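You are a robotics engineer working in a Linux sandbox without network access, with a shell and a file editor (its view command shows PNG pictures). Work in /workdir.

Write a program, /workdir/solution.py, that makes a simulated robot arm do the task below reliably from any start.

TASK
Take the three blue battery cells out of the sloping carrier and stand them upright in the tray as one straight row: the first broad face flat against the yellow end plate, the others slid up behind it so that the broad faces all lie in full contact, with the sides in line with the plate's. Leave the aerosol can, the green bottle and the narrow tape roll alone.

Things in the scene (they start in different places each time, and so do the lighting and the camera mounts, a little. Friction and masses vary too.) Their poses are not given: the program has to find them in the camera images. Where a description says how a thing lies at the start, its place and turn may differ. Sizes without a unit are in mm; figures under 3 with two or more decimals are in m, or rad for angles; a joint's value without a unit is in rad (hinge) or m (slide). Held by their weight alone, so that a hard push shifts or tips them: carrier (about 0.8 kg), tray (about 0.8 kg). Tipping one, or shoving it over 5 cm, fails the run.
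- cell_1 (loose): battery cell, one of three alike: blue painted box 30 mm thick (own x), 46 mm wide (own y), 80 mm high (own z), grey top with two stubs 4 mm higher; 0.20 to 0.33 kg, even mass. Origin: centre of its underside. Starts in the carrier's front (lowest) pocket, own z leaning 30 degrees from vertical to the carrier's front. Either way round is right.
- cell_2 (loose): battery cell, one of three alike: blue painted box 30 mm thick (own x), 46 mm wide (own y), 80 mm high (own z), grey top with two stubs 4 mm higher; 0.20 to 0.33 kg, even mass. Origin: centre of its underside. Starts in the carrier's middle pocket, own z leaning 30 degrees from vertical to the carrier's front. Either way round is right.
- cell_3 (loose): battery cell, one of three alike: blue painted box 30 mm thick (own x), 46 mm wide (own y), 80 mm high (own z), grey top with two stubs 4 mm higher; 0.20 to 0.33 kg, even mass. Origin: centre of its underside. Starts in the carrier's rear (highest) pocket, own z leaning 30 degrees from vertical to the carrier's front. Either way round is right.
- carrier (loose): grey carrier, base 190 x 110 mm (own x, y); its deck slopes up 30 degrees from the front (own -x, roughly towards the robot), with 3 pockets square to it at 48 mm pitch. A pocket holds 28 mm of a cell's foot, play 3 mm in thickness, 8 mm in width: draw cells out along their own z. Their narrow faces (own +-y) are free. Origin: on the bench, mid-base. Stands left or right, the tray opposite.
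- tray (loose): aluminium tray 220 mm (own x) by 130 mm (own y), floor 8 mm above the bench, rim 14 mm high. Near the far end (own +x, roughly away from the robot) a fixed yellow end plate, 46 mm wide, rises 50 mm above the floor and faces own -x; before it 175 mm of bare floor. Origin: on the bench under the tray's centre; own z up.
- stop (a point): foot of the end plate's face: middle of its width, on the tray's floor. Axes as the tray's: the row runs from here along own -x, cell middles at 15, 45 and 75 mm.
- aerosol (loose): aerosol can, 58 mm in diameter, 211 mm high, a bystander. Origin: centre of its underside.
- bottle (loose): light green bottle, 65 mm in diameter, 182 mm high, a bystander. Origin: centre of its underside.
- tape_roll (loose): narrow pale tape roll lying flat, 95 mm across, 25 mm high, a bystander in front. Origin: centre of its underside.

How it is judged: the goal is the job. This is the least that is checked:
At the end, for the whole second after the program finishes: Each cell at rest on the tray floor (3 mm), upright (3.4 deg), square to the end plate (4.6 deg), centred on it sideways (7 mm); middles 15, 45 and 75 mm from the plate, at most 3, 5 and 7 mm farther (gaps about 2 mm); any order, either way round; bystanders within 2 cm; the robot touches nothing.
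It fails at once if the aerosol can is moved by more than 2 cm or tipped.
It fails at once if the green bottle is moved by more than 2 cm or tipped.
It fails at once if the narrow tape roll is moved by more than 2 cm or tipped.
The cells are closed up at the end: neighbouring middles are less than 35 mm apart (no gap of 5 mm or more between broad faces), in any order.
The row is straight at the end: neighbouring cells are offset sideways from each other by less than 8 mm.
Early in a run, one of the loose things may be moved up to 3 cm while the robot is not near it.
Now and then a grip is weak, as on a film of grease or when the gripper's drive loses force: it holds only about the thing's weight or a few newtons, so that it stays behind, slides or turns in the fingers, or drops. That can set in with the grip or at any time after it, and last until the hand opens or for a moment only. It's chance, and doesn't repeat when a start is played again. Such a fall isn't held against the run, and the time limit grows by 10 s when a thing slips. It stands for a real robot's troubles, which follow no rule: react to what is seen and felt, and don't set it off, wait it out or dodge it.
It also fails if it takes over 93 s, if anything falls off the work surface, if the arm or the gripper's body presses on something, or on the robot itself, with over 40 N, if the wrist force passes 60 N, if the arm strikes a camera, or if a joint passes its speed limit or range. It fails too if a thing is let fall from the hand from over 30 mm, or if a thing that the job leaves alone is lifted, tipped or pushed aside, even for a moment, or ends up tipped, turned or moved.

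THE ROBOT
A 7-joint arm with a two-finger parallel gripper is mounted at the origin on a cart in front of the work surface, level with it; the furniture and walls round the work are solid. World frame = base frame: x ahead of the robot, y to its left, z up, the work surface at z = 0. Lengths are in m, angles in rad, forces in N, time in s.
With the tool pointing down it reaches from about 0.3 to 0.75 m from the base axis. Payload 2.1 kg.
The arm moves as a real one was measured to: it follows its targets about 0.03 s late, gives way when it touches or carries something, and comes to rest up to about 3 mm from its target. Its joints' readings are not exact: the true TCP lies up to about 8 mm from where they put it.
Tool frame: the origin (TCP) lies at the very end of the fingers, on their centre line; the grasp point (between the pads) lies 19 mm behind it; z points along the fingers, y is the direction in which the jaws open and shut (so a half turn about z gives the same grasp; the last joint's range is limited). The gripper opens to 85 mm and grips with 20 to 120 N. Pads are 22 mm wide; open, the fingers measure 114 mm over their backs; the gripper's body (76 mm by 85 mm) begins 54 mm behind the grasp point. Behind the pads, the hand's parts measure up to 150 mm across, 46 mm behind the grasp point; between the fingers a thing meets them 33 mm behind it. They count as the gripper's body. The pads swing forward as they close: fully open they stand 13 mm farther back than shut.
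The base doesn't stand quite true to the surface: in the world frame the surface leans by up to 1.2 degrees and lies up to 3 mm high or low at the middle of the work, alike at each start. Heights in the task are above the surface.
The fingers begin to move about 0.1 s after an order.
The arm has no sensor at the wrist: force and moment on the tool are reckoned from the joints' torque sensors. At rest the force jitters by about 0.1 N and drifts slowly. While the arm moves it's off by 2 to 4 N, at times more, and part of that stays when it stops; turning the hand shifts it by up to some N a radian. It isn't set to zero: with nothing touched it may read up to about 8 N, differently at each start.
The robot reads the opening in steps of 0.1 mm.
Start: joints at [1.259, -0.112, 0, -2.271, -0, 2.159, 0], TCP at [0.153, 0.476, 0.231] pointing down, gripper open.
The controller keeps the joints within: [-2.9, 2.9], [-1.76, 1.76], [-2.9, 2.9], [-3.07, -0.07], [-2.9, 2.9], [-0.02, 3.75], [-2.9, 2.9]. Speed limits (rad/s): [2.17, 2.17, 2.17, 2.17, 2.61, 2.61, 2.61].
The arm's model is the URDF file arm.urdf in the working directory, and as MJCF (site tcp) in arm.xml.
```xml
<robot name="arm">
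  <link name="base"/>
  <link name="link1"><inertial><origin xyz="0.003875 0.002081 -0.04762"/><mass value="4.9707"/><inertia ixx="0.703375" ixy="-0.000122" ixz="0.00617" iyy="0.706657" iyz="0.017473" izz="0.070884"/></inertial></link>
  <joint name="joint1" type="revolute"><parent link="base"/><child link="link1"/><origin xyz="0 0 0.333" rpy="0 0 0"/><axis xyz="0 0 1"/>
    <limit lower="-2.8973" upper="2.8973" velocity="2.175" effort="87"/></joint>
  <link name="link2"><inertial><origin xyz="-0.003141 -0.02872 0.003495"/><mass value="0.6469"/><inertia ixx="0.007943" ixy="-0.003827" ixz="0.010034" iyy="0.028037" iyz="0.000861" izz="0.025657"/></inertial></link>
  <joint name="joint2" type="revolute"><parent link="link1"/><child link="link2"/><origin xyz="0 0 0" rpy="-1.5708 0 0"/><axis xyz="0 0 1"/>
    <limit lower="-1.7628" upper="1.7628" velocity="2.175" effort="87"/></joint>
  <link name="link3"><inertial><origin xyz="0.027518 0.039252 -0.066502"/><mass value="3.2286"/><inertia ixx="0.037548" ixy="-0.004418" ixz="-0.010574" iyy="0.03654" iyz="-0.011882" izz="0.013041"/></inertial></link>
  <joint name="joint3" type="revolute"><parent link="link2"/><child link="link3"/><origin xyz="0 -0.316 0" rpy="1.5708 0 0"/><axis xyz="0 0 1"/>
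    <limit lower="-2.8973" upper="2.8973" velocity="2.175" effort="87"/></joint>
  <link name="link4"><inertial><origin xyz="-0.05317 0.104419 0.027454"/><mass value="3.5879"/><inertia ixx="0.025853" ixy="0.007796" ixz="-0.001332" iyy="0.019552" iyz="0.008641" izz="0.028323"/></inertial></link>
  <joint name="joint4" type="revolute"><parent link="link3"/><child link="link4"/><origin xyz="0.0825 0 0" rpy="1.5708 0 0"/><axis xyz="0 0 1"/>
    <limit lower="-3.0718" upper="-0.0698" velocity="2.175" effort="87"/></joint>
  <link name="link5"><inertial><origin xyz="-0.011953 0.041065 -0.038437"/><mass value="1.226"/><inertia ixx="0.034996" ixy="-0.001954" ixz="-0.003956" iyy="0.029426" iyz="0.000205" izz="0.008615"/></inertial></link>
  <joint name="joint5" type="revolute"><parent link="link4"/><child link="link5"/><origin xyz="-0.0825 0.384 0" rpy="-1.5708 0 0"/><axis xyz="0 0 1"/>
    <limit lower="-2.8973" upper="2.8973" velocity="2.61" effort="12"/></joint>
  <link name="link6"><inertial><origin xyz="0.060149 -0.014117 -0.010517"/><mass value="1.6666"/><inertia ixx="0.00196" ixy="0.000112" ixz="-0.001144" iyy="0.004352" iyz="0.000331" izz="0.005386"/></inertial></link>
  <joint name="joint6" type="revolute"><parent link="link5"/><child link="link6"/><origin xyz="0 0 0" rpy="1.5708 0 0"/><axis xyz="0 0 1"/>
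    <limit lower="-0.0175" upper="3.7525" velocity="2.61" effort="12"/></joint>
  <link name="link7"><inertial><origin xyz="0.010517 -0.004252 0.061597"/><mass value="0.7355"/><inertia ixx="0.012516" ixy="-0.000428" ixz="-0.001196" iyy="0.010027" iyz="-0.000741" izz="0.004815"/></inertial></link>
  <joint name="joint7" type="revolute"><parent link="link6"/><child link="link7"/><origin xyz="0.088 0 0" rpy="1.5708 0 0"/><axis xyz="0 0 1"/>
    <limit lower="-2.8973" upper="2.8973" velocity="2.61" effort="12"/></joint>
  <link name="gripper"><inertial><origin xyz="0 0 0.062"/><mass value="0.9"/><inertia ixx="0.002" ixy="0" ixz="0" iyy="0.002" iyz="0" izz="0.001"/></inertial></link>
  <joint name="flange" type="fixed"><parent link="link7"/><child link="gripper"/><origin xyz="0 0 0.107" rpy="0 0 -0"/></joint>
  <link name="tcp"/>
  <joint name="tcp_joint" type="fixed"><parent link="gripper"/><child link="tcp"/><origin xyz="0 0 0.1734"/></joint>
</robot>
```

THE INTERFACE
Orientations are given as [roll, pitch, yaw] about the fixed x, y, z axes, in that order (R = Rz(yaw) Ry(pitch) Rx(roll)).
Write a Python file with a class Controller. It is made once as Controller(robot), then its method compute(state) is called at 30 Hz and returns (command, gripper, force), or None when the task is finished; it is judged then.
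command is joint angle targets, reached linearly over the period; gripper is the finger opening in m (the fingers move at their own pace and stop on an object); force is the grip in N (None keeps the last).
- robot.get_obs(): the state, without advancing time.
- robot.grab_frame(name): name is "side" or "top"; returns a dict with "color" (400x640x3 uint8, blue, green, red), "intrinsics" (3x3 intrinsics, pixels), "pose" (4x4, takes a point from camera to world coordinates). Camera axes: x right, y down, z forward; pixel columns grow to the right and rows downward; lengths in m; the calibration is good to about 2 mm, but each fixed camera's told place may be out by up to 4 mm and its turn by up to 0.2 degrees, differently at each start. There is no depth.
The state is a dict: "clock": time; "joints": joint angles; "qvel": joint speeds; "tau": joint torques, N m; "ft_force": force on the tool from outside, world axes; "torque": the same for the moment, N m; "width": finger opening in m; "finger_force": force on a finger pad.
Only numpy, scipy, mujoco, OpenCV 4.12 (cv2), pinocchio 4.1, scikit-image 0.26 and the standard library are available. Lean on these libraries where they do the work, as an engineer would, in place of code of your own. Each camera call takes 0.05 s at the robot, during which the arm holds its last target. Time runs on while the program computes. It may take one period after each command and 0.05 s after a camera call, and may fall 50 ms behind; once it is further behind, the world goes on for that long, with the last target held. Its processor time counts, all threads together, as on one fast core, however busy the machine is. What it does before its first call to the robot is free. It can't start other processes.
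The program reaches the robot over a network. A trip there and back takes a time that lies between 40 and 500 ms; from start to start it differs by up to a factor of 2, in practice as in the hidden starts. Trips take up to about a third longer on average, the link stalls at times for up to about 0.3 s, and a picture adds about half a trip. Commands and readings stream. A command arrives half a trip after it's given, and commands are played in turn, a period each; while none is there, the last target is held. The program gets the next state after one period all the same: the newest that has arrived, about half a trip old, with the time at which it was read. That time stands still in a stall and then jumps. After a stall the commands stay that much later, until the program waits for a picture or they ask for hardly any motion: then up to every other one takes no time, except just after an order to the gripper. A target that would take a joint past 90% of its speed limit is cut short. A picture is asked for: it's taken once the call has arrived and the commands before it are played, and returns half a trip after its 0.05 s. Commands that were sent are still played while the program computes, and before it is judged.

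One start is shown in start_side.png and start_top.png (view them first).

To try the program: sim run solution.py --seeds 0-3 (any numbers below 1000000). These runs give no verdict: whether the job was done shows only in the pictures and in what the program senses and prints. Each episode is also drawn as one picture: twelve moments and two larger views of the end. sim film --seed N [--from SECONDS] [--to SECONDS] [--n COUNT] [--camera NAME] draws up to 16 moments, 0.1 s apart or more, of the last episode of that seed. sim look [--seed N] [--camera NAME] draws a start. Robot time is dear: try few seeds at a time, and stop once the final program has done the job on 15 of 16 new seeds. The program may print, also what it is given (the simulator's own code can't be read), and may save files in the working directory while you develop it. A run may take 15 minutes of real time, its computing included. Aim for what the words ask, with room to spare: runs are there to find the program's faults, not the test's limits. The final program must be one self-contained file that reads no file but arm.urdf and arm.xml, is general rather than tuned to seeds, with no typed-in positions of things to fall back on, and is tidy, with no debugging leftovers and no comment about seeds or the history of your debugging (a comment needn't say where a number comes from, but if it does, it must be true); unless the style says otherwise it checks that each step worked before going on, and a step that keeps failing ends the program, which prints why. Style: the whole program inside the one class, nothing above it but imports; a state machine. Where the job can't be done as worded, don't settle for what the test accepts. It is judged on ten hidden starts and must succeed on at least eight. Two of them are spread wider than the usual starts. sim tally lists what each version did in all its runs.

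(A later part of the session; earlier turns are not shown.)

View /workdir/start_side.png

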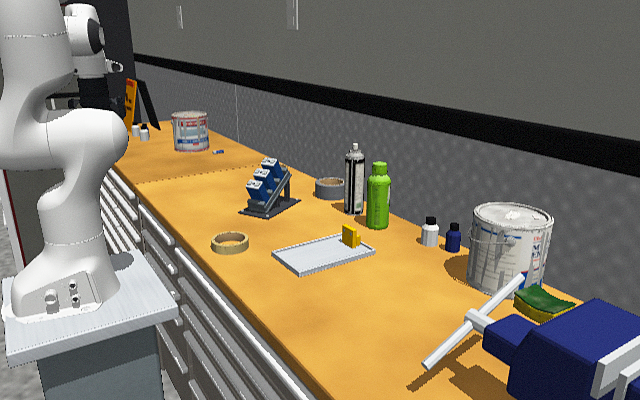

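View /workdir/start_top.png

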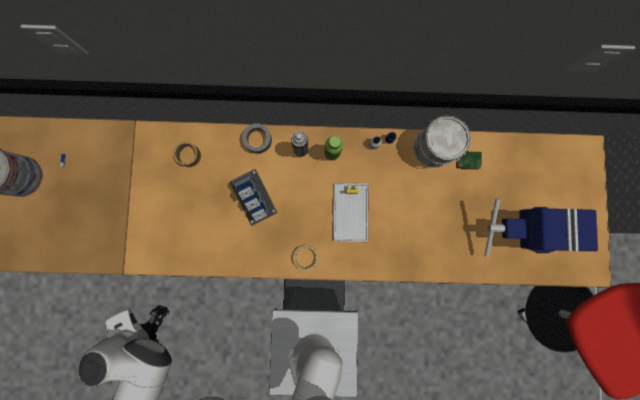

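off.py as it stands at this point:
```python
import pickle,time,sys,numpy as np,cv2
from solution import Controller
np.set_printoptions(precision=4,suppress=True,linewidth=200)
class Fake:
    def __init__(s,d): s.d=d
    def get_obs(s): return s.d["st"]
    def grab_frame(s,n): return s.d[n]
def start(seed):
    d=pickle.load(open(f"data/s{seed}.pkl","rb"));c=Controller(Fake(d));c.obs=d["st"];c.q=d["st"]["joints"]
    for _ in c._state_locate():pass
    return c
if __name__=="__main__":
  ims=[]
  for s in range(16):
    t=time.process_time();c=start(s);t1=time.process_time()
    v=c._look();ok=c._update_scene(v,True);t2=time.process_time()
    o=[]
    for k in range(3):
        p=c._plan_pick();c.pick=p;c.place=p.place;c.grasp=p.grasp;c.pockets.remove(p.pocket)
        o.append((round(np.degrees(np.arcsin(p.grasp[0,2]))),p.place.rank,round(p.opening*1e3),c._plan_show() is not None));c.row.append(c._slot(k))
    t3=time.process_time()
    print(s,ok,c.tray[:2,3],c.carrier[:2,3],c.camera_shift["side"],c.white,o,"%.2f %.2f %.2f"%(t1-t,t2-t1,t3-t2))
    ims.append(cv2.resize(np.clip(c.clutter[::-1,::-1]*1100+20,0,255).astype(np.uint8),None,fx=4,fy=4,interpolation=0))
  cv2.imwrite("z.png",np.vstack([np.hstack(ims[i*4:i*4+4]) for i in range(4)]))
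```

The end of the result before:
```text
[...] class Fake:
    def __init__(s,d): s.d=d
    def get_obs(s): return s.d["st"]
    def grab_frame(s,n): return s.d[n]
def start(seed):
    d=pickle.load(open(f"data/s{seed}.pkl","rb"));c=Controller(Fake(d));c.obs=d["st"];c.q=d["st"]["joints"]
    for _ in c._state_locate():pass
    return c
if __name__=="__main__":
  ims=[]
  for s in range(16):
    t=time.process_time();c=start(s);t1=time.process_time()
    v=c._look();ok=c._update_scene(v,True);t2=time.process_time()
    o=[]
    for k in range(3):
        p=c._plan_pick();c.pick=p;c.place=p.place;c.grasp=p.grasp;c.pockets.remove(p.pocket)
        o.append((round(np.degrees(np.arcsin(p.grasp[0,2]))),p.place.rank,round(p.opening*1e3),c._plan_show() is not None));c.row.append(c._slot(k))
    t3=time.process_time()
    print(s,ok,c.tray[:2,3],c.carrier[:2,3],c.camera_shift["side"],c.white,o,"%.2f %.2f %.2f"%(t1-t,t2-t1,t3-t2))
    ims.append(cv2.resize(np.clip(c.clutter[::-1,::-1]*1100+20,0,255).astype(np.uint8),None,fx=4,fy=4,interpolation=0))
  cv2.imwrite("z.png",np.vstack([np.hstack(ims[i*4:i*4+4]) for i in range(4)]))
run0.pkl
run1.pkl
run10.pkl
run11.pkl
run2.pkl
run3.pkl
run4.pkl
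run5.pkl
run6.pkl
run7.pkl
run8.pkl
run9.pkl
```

```bash
cd /workdir; cat > sl.py <<'E'
from off import *
c=Controller(None)
for seed in map(int,sys.argv[1:]):
    L=pickle.load(open(f"data/run{seed}.pkl","rb"))["log"]
    import itertools
    for st,g in itertools.groupby(L,key=lambda l:l["state"]):
        g=list(g)
        if st not in("slide","close_up"):continue
        a=g[0]["ax"][:,0]
        vc=np.r_[0,np.diff([l["pc"]@a for l in g])*30]
        idx=[i for i,v in enumerate(vc) if abs(v-.014)<.001]
        if len(idx)<10: continue
        i0=idx[0] if st=="slide" else next(i for i in idx if all(j in idx for j in range(i,i+8)))
        h=g[i0+12:idx[-1]+10]
        v=[(c._tool(l["joints"]+.01*l["qvel"])-c._tool(np.array(l["joints"])))[:3,3]@a*1e5 for l in h]
        f=np.array([-l["ft_force"]@a for l in h]);f-=f[0]
        print(seed,st);print("  v"," ".join("%4.0f"%x for x in v[-36:]));print("  f"," ".join("%4.1f"%x for x in f[-36:]))
E
OMP_NUM_THREADS=1 python sl.py 0 1 2 3 4 5 6 8 9 10
```

```text
0 slide
  v   14   13   13   13   13   14   14   14   15   15   14   14   14   14   14   13   14   13   14   14   14   13   14   14   14   14    3   -0   -0    2    7    7    3    0    0   -0
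  f  0.2  0.3  0.6  0.8  1.4  1.3  1.6  1.8  1.9  1.8  1.8  2.1  1.7  1.7  1.6  1.7  1.2  1.3  1.3  1.6  1.7  1.7  1.8  2.3  1.8  1.9  3.6  3.3  4.0  4.1  3.8  4.0  4.1  3.8  3.9  3.8
0 slide
  v   13   14   12   10   10   11   13   14   15   15   15   14   14   14   14   13   14   14   14   13   11   12   13   12   -2   -0    2    7   13   17   16   16   16   15   14   11
  f  0.2 -0.0 -0.5 -0.5 -0.4 -0.7 -0.6 -0.3 -0.4 -0.7 -0.4 -0.5 -0.6 -0.4 -0.1 -0.4 -0.7 -0.4 -0.3  0.1  0.3  0.3  0.4  0.3  1.5  2.1  2.3  2.4  2.1  1.7  2.0  1.8  2.0  1.8  1.9  1.9
0 slide
  v   14   14   14   14   14   14   14   14   14   14   14   14   14   14   14   14   14   14   14   12   10   10   11   10   11   12    3   -1   -0    3   10   15   16   13    1   -1
  f  0.2 -0.0 -0.2 -0.2 -0.1 -0.2 -0.1 -0.1 -0.0 -0.1  0.0 -0.1  0.1  0.1  0.3  0.3  0.3  0.3  0.4  0.4  0.8  0.6  0.7  1.4  1.1  1.3  3.3  2.9  3.6  3.5  3.5  3.4  3.1  2.8  2.5  2.0
0 close_up
  v   14   14   14   13   14   14   14   14   14   14   11    9    8    8    4    5    6    6    9   11   13   15   16   16   16   15   14   14   13   13   13   14   13   12   10    6
  f  0.8  0.5  0.4  0.5  0.2  0.1  0.3  0.1 -0.1 -0.3  0.0  1.0  1.4  1.5  3.1  4.4  3.6  4.5  4.4  3.9  4.0  3.6  3.3  3.1  3.2  3.5  3.7  3.8  3.8  4.2  4.0  3.8  3.8  3.8  3.6  3.7
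1 slide
  v   13   13   13   14   13   14   15   14   15   14   14   15   14   14   14   14   13   14   13   13   14   14   14    2    1    1    4   12   13   13   13    7    0   -0   -0   -1
  f -0.3 -0.1 -0.3 -0.4 -0.3 -0.4 -0.4 -0.3 -0.1  0.2  0.1 -0.2 -0.2 -0.1 -0.0  0.2  0.3  0.0  0.0 -0.2  0.1 -0.1 -0.2  1.5  1.1  1.6  1.7  1.8  1.7  1.7  1.4  1.3  1.2  1.3  1.4  0.8
1 slide
  v   14   14   14   15   15   14   14   14   13   14   14   14   13   14   14   14   14   14   14   14   13   12   11   11   11   13    1    1    3    9   13   11    5    0   -1   -1
  f  0.2  0.3 -0.0  0.0  0.3  0.2  0.3  0.5  0.9  1.1  0.8  1.0  0.8  0.6  0.5  0.8  1.2  0.7  0.6  0.2  0.2  0.5  0.6  0.8  0.7  0.8  1.9  3.1  2.9  3.1  2.5  2.0  2.0  2.0  1.9  1.7
1 slide
  v   13   13   14   14   14   15   14   14   15   14   14   14   14   13   14   14   14   14   14   14   14   14   14   12   11    9    8    1    0    1    2    2   -0   -0   -0   -0
  f  0.3  0.2  0.2  0.4  0.5  0.4  0.1  0.1 -0.5 -0.6 -0.4 -0.6 -0.5 -0.3 -0.5 -0.1  0.0  0.0 -0.1 -0.2 -0.1 -0.2 -0.3  0.2  0.7  1.2  1.5  3.1  4.0  3.7  3.6  3.7  3.4  3.6  3.6  2.6
1 close_up
  v   14   14   14   14   14   14   13   14   14   14   14   14   14   14   14   14   14   14   14   14   14    8    8    6    8    5    6    6    8   11   12   12   11    7    2   -0
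  f  0.2  0.2 -0.0  0.1  0.2  0.0 -0.3 -0.1 -0.3 -0.4 -0.3  0.1  0.2  0.1  0.2  0.1 -0.2 -0.4 -0.8 -0.9 -0.5  0.3  0.8  0.7  1.1  3.2  3.4  3.3  3.9  4.1  3.7  3.3  3.2  3.4  3.1  3.4
2 slide
  v   15   14   14   13   13   14   14   14   15   14   14   14   14   14   14   14   14   14   14   14   14   14   14   14   14   14   -2   -1    1    4    7    5    1   -0    0   -1
  f  0.1 -0.2 -0.0 -0.1  0.1 -0.2 -0.2 -0.0 -0.1  0.2  0.3  0.4  0.3  0.2  0.4  0.4  0.9  0.7  0.8  0.8  0.7  0.6  0.6  0.4  0.6  0.7  1.8  3.0  3.2  3.0  3.1  2.6  2.7  2.6  2.7  2.4
2 slide
  v   15   14   14   13   13   13   14   14   14   14   14   15   14   14   14   14   14   14   14   14   14   14   14   11    7    7   10   -1    4    2    1    5    8    5   -1   -1
  f -0.7 -0.7 -0.9 -0.9 -0.8 -0.6 -0.6 -0.5 -0.6 -0.5 -0.7 -0.8 -0.8 -0.8 -0.8 -0.3 -0.1 -0.2  0.1  0.1  0.3  0.2  0.3  1.0  0.9  1.0  1.2  2.3  2.1  3.5  3.3  3.5  3.3  2.7  3.0  2.7
2 slide
  v   14   14   14   14   14   14   14   14   14   14   15   14   14   14   14   14   14   14   14   14   14   14   14   14   12   -0   -1    1   -0   -0   -1    0    0    0   -1   -1
  f  0.0  0.3  0.3  0.8  0.7  0.8  0.5  1.1  1.1  1.2  1.3  1.3  1.5  1.6  1.3  1.4  1.4  1.4  1.5  1.4  1.3  1.0  0.8  0.9  1.2  2.6  2.2  3.4  3.6  4.1  4.4  4.0  4.1  4.1  4.1  4.1
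2 close_up
  v   14   14   14   14   14   14   14   14   14   13   14   14   14   14   14   14   14   14   13   14   10    8    5    5    8    5    3    5    5    8    7    5    2    0   -3  -15
  f  0.2  0.1  0.4 -0.0 -0.1  0.1  0.1  0.4  0.3  0.4  0.4  0.6  0.5 -0.1  0.3  0.5  0.8  0.8  0.7  0.5  1.8  2.5  2.6  2.8  2.6  4.2  5.1  4.7  5.0  5.0  4.6  4.4  4.0  4.1  2.9 -0.6
3 slide
  v   12   13   13   15   16   15   15   15   15   14   14   13   13   14   14   14   14   14   14    4   -0    0    3    7   14   17   17   18   17   15   12    6    0   -0   -0   -1
  f  0.1  0.1  0.4  0.3  0.4 -0.4 -0.2 -0.1  0.0 -0.2 -0.1 -0.2 -0.4 -0.7 -0.6 -0.6 -0.3  0.0 -0.1  0.6  0.8  1.9  1.9  1.6  1.7  1.7  2.0  1.9  1.9  1.7  1.4  1.3  1.4  1.3  1.4  1.4
3 slide
  v   14   14   14   14   14   14   13   14   14   14   14   14   14   14   14   14   14   12   10   10   12   12   14   14    4   -0    3    7   12   15   13    7    2   -0    0   -1
  f -0.5 -0.4 -0.3 -0.3 -0.5  0.1  0.0  0.2  0.1 -0.3 -0.1 -0.4 -0.6 -0.7 -0.8 -0.8 -0.8 -0.6 -0.2 -0.3 -0.2 -0.4 -0.4 -0.4  0.7  1.6  1.5  1.7  2.0  1.3  0.9  0.9  0.7  0.7  0.8  0.6
3 slide
  v   14   15   15   14   14   14   14   14   14   14   14   14   14   14   14   14   14   14   14   14   11   10    7    6    8   -1    0    2    7   12   11    8    3   -1   -0   -1
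  f  0.2  0.2  0.2  0.2 -0.2 -0.2 -0.2 -0.5 -0.1  0.1 -0.1  0.3 -0.4 -0.3 -0.4 -0.8 -0.3 -0.2 -0.6 -0.6 -0.5 -0.3  0.5  0.7  0.9  1.9  2.6  2.6  3.0  2.7  2.6  2.6  2.4  2.4  2.4  1.7
3 close_up
  v   14   14   14   14   14   14   14   15   14   14   14   14   14   14   14   14   14   14   14   13   11    9    9    8    9    6    6    7    8   11   12   11    9    5    1   -1
  f  0.3  0.1  0.3  0.2 -0.1  0.2  0.2  0.3  0.1 -0.0 -0.3 -0.2 -0.1 -0.3 -0.5 -0.4 -0.6 -0.0 -0.3 -0.2 -0.3  0.2  0.7  1.5  1.5  3.5  4.2  3.5  3.9  4.1  3.9  3.8  3.7  3.3  3.5  3.6
4 slide
  v   14   14   14   14   14   14   14   14   14   14   14   14   14   14   14   14   15   14   14    3    1    2    5    9   14   17   18   17   15   14   13   10    8    4    0   -0
  f  0.8  0.7  0.7  0.7  0.8  0.7  0.8  0.5  0.2  0.2 -0.3 -0.0 -0.2 -0.2 -0.5 -0.5 -0.4 -0.2 -0.3  1.0  0.7  1.2  1.4  1.7  1.4  1.5  1.2  0.9  0.9  1.1  1.1  1.1  0.8  0.9  0.8  0.9
4 slide
  v   14   14   14   14   14   13   14   14   14   14   14   14   14   14   14   14   14   14   13   14   14   14   14   14   12   11   11    9   11   -2    1   -1   -0   -0    0   -1
  f -0.0  0.2  0.2  0.1  0.1  0.2  0.1 -0.1  0.5  0.4  0.5  0.5  0.5  0.8  0.9  0.9  1.2  1.6  1.4  1.3  1.5  1.5  1.7  1.6  1.7  1.8  2.0  2.2  2.5  3.2  3.3  3.3  3.4  3.4  3.2  2.7
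4 slide
  v   14   14   14   15   14   14   14   14   14   14   13   14   14   14   14   14   13   14   14   14   14   14   14   12    9   -0   -1    1    0    3    7    8    7    2   -0   -1
  f  0.0  0.1  0.1  0.0 -0.0  0.2  0.5  0.6  0.6  0.4  0.3  0.6  0.6  0.7  0.5  0.4  0.2  0.2  0.0  0.2  0.4  0.1 -0.2  0.2  0.6  1.8  1.4  2.5  3.1  3.7  3.0  3.1  2.8  2.8  2.7  1.7
4 close_up
  v   14   14   13   15   13   13   14   14   14   14   14   14   14   14   14   13   14   14   14   14   11    5    6    7    8   10    2    4    6    5    6    6    3    3    3    2
  f -1.2 -1.2 -1.0 -0.9 -1.0 -1.0 -1.1 -0.9 -0.7 -1.2 -1.3 -1.2 -1.4 -1.3 -1.4 -1.3 -1.3 -1.2 -1.1 -1.0 -0.5 -0.3  0.1  0.4  0.3  0.6  2.6  3.5  2.4  2.8  3.2  3.0  2.9  3.0  2.9  2.6
5 slide
  v   15   15   15   13   13   13   13   13   14   15   15   15   15   14   14   14   14   14   14   13   14   14   14   -0    1    0    4    8   15   18   16   11    4    0    0   -1
  f  0.3  0.6  0.4  0.6  0.5  0.5  0.7  0.8  0.9  1.0  0.8  0.9  0.7  0.6  0.6  0.5  0.7  0.7  0.8  0.8  0.5  0.7  0.5  1.2  1.4  2.2  2.4  2.7  2.5  2.5  2.3  2.1  2.0  2.1  2.0  1.6
5 slide
  v   14   -0    0    1    6   11   17   17   18   17   15   14   13   13   13   13   14   14   14   14   14   14   12    9   10    9   -1    1    3    8   11   14   16   17   17   16
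  f -0.1  0.7  0.7  0.6  0.8  0.4  0.6  0.8  0.6  0.0 -0.0  0.2 -0.2 -0.0  0.1 -0.1 -0.0 -0.1 -0.1 -0.1 -0.5 -0.0  0.7  0.7  1.1  1.8  2.6  3.4  4.1  3.7  3.9  3.4  3.2  3.2  3.2  3.4
5 slide
  v   14   14   14   14   14   14   14   14   14   14   14   14   14   14   14   13   10   10   11   11   12   13   14   13   12   10    3   -4    2    0   -0   -0   -0    0   -0   -2
  f  0.2 -0.1 -0.2 -0.4 -0.1 -0.4 -0.2 -0.3 -0.3 -0.1  0.0 -0.1  0.2 -0.1 -0.3  0.0  0.3  0.4  0.3  0.6  0.4  0.5  0.4  0.4  1.0  1.2  2.7  2.7  3.5  4.1  4.3  4.2  4.2  4.2  4.0  2.8
5 close_up
  v   14   14   14   14   14   14   14   13   14   14   14   14   14   14   14   14   14   14   14   14   15   14   14   14   15   10    5    5    5    5    6    5    4    3    2   -0
  f  0.9  0.8  0.5  0.3  0.4  0.7  0.9  0.8  1.1  1.2  1.3  1.4  1.2  1.3  1.3  1.2  1.2  1.4  1.6  1.4  1.2  1.6  1.8  1.5  1.5  1.9  2.9  3.5  3.4  3.4  3.2  3.0  3.0  3.1  3.2  3.8
5 close_up
  v   14   14   14   14   14   14   14   14   14   15   14   14   14   14   14   14   14   14   14   14   14   13   14   14   14   14    2    1    0    2    2    3    3    4    5    5
  f  0.3  0.0  0.1 -0.0  0.1 -0.2  0.0 -0.1 -0.2  0.3 -0.0 -0.2 -0.4 -0.5 -0.6 -0.5 -0.1  0.1  0.2  0.4  0.5  0.5  0.5  0.3  0.3  0.3  4.5  5.0  5.7  5.6  5.2  5.3  5.5  5.0  5.2  5.1
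6 slide
  v   15   15   15   13   14   13   13   14   14   14   14   14   14   14   14   14   14   14   14   14   14   10   -4   -4   -4   -4   -4    1    1    3    8   13   17   18   16    6
  f -0.1 -0.5 -0.3 -0.3 -0.3 -0.7 -0.3 -0.6 -0.5 -0.7 -0.5 -0.4  0.0 -0.4  0.0  0.1 -0.2  0.2  0.1  0.0  0.1  0.5  1.3  1.3  1.3  1.3  1.3  2.4  2.3  2.9  2.9  2.5  2.3  1.9  1.6  1.5
6 slide
  v   14   14   14   13   15   14   14   14   14   14   13   14   14   14   14   14   13   14   14   14   13   12    9    9   10   13   14    7   -3    2   -1    1    5    2    0   -2
  f -0.4 -0.3 -0.2 -0.1 -0.2 -0.3 -0.1 -0.1  0.0 -0.2 -0.2 -0.0  0.1  0.1  0.1  0.3 -0.0  0.1  0.2 -0.0  0.1  0.4  0.8  1.0  1.1  1.5  1.8  2.4  3.0  3.5  4.5  4.5  4.1  3.7  4.2  3.5
6 slide
  v   14   13   13   14   14   13   15   14   14   15   14   14   14   14   14   13   13   14   11    9    9    7    7    9   11    2   -0   -1    0    3    8    8    5   -0    0   -4
  f  0.2 -0.2 -0.6 -0.6 -0.8 -0.7 -1.0 -0.6 -1.2 -1.2 -1.0 -1.1 -1.1 -1.2 -1.2 -1.2 -1.1 -1.1 -0.5 -0.6 -0.2  0.2  0.3  0.5 -0.1  1.8  1.0  2.2  2.2  2.3  1.7  1.8  1.7  1.6  1.6 -0.2
6 close_up
  v   14   14   14   13   14   14   14   15   15   14   14   14   14   14   14   14   14   13    8    4    4    4    7    8    6   -1    1    0    1    4    8   10   12   11    8    4
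  f  1.5  1.4  1.8  1.6  1.5  1.3  1.0  1.0  1.1  0.9  1.1  1.0  0.9  0.6  0.4  0.4  0.2  0.8  2.1  3.2  3.0  2.9  2.6  2.6  2.6  4.0  4.4  5.0  5.6  6.5  5.2  5.4  4.7  4.3  4.3  4.4
8 slide
  v   14   14   14   14   14   14   15   14   14   14   14   14   14   14   14   13   14   14   14   15    1    2    1    3   10   16   19   18   16   14   12   12   12   13   14   13
  f  0.4  0.2  0.4  0.8  1.1  1.2  0.6  0.2  0.2  0.6  0.4  0.1  0.0  0.6  0.3  0.2  0.2  0.2 -0.1 -0.1  1.7  0.6  1.6  1.8  1.9  1.9  1.9  1.9  2.0  1.6  1.6  1.3  1.5  1.9  1.7  1.6
9 slide
  v   17   17   15   14   14   14   13   13   14   14   14   14   14   14   15   14    7    3    4    8   11   14   13   10    5    0   -1   -1
  f  0.0  0.2 -0.0 -0.4 -0.3 -0.3 -0.3 -0.4 -0.2 -0.4 -0.5 -0.3 -0.2  0.0  0.0  0.1  0.7  1.8  2.0  2.3  2.2  2.4  1.7  1.9  1.6  1.5  1.5  1.4
9 slide
  v   15   15   15   14   14   14   14   14   13   14   14   14   14   14   14   14   14   14   14   14   10   10   10   11   12    4    1   -1    5   12   15   16   10    3    1   -2
  f -0.3 -0.3 -0.4 -0.3 -0.6 -0.5 -0.4 -0.4 -0.5 -0.3 -0.3 -0.3 -0.1 -0.1 -0.6 -0.2 -0.4 -0.2 -0.2 -0.4 -0.1  0.1 -0.1  0.3  0.2  1.8  1.7  2.3  2.4  2.1  1.7  1.4  1.0  0.8  0.9  0.3
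9 slide
  v   15   14   14   14   13   13   13   13   13   14   14   14   15   14   14   14   14   14   14   14   13   13   14   12    7    5    7    2    0   -1    2    5    2   -0   -0   -1
  f  0.1 -0.1 -0.0 -0.4 -0.3 -0.2 -0.4 -0.3 -0.3 -0.1 -0.1  0.0  0.2  0.2 -0.1 -0.1 -0.1  0.1  0.5  0.6  0.4  0.3  0.3  0.6  0.9  1.0  1.3  2.8  2.9  3.3  3.0  3.0  2.6  2.7  2.9  1.7
9 close_up
  v   14   14   14   14   14   14   14   14   14   14   14   14   14   14   14   14   10   10    9   10    2    6    6    5    4    3    1    4    8   11   14   14   12    7    2   -0
  f  0.5  0.6  0.6  0.5  0.5  0.8  0.8  1.1  1.1  0.8  1.0  0.9  0.5 -0.1  0.1 -0.0  0.2  0.6  0.9  1.3  3.7  4.2  3.4  3.3  3.4  3.0  3.4  3.8  3.7  3.5  3.6  3.2  3.1  2.8  2.9  3.2
10 slide
  v   14   14   15   14   14   14   14   14   14   13   14   14   14   14   14   14   14   14   14    0   -1    3    8   13    6    2    2    8   13   16   17   17   16   13    7   -0
  f -0.2  0.0  0.2 -0.1 -0.0  0.0 -0.4 -0.1 -0.1 -0.3 -0.3 -0.1  0.0 -0.2 -0.3 -0.3 -0.3 -0.3 -0.3 -0.4  0.0  0.1  0.3  0.1  1.0  1.5  1.8  1.9  1.9  1.5  1.2  1.2  1.2  1.1  1.0  0.8
10 slide
  v   14   14   14   14   13   14   14   14   14   14   14   14   14   14   14   14   14   14   14   14   14   11    9   10   11    1    3    2    6   10   15   14   10    4    0    1
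  f  0.3  0.3  0.2  0.3  0.6  0.5  0.4  0.2  0.3  0.7  0.4  0.4  0.4  0.7  0.1 -0.1  0.2  0.2  0.5  0.4  0.4  0.4  1.0  0.9  0.9  2.3  2.0  3.2  3.1  2.9  2.5  2.3  2.2  1.8  1.8  1.6
10 slide
  v   14   14   15   14   14   14   14   14   14   14   14   14   15   13   14   14   14   14   14   14   14   14   14   12    6   -4    3    1    4    9   10   10    5    0   -0   -1
  f  0.1  0.3  0.2  0.4  0.4  0.3  0.3  0.3  0.3  0.3  0.4  0.6  0.5  0.4  0.6  0.9  0.5  0.2  0.2  0.1 -0.1 -0.1 -0.0 -0.0  1.0  1.6  1.8  2.7  3.0  3.1  2.7  2.3  2.3  2.2  2.4  2.0
10 close_up
  v   14   14   14   14   14   14   14   14   14   14   14   14   14   15   14   14   14   14   14   10    9   10    9    7    8    7    1    2    6    8   10   10    8    7    7    6
  f  0.3  0.3  0.1  0.1 -0.0 -0.2 -0.2 -0.3 -0.4 -0.4 -0.2 -0.1 -0.1 -0.3 -0.4 -0.4 -0.6 -0.7 -0.9 -0.4  0.1  0.3  0.3  0.9  1.3  2.3  3.1  3.9  3.6  3.7  3.5  3.4  3.2  3.5  3.2  3.2
```

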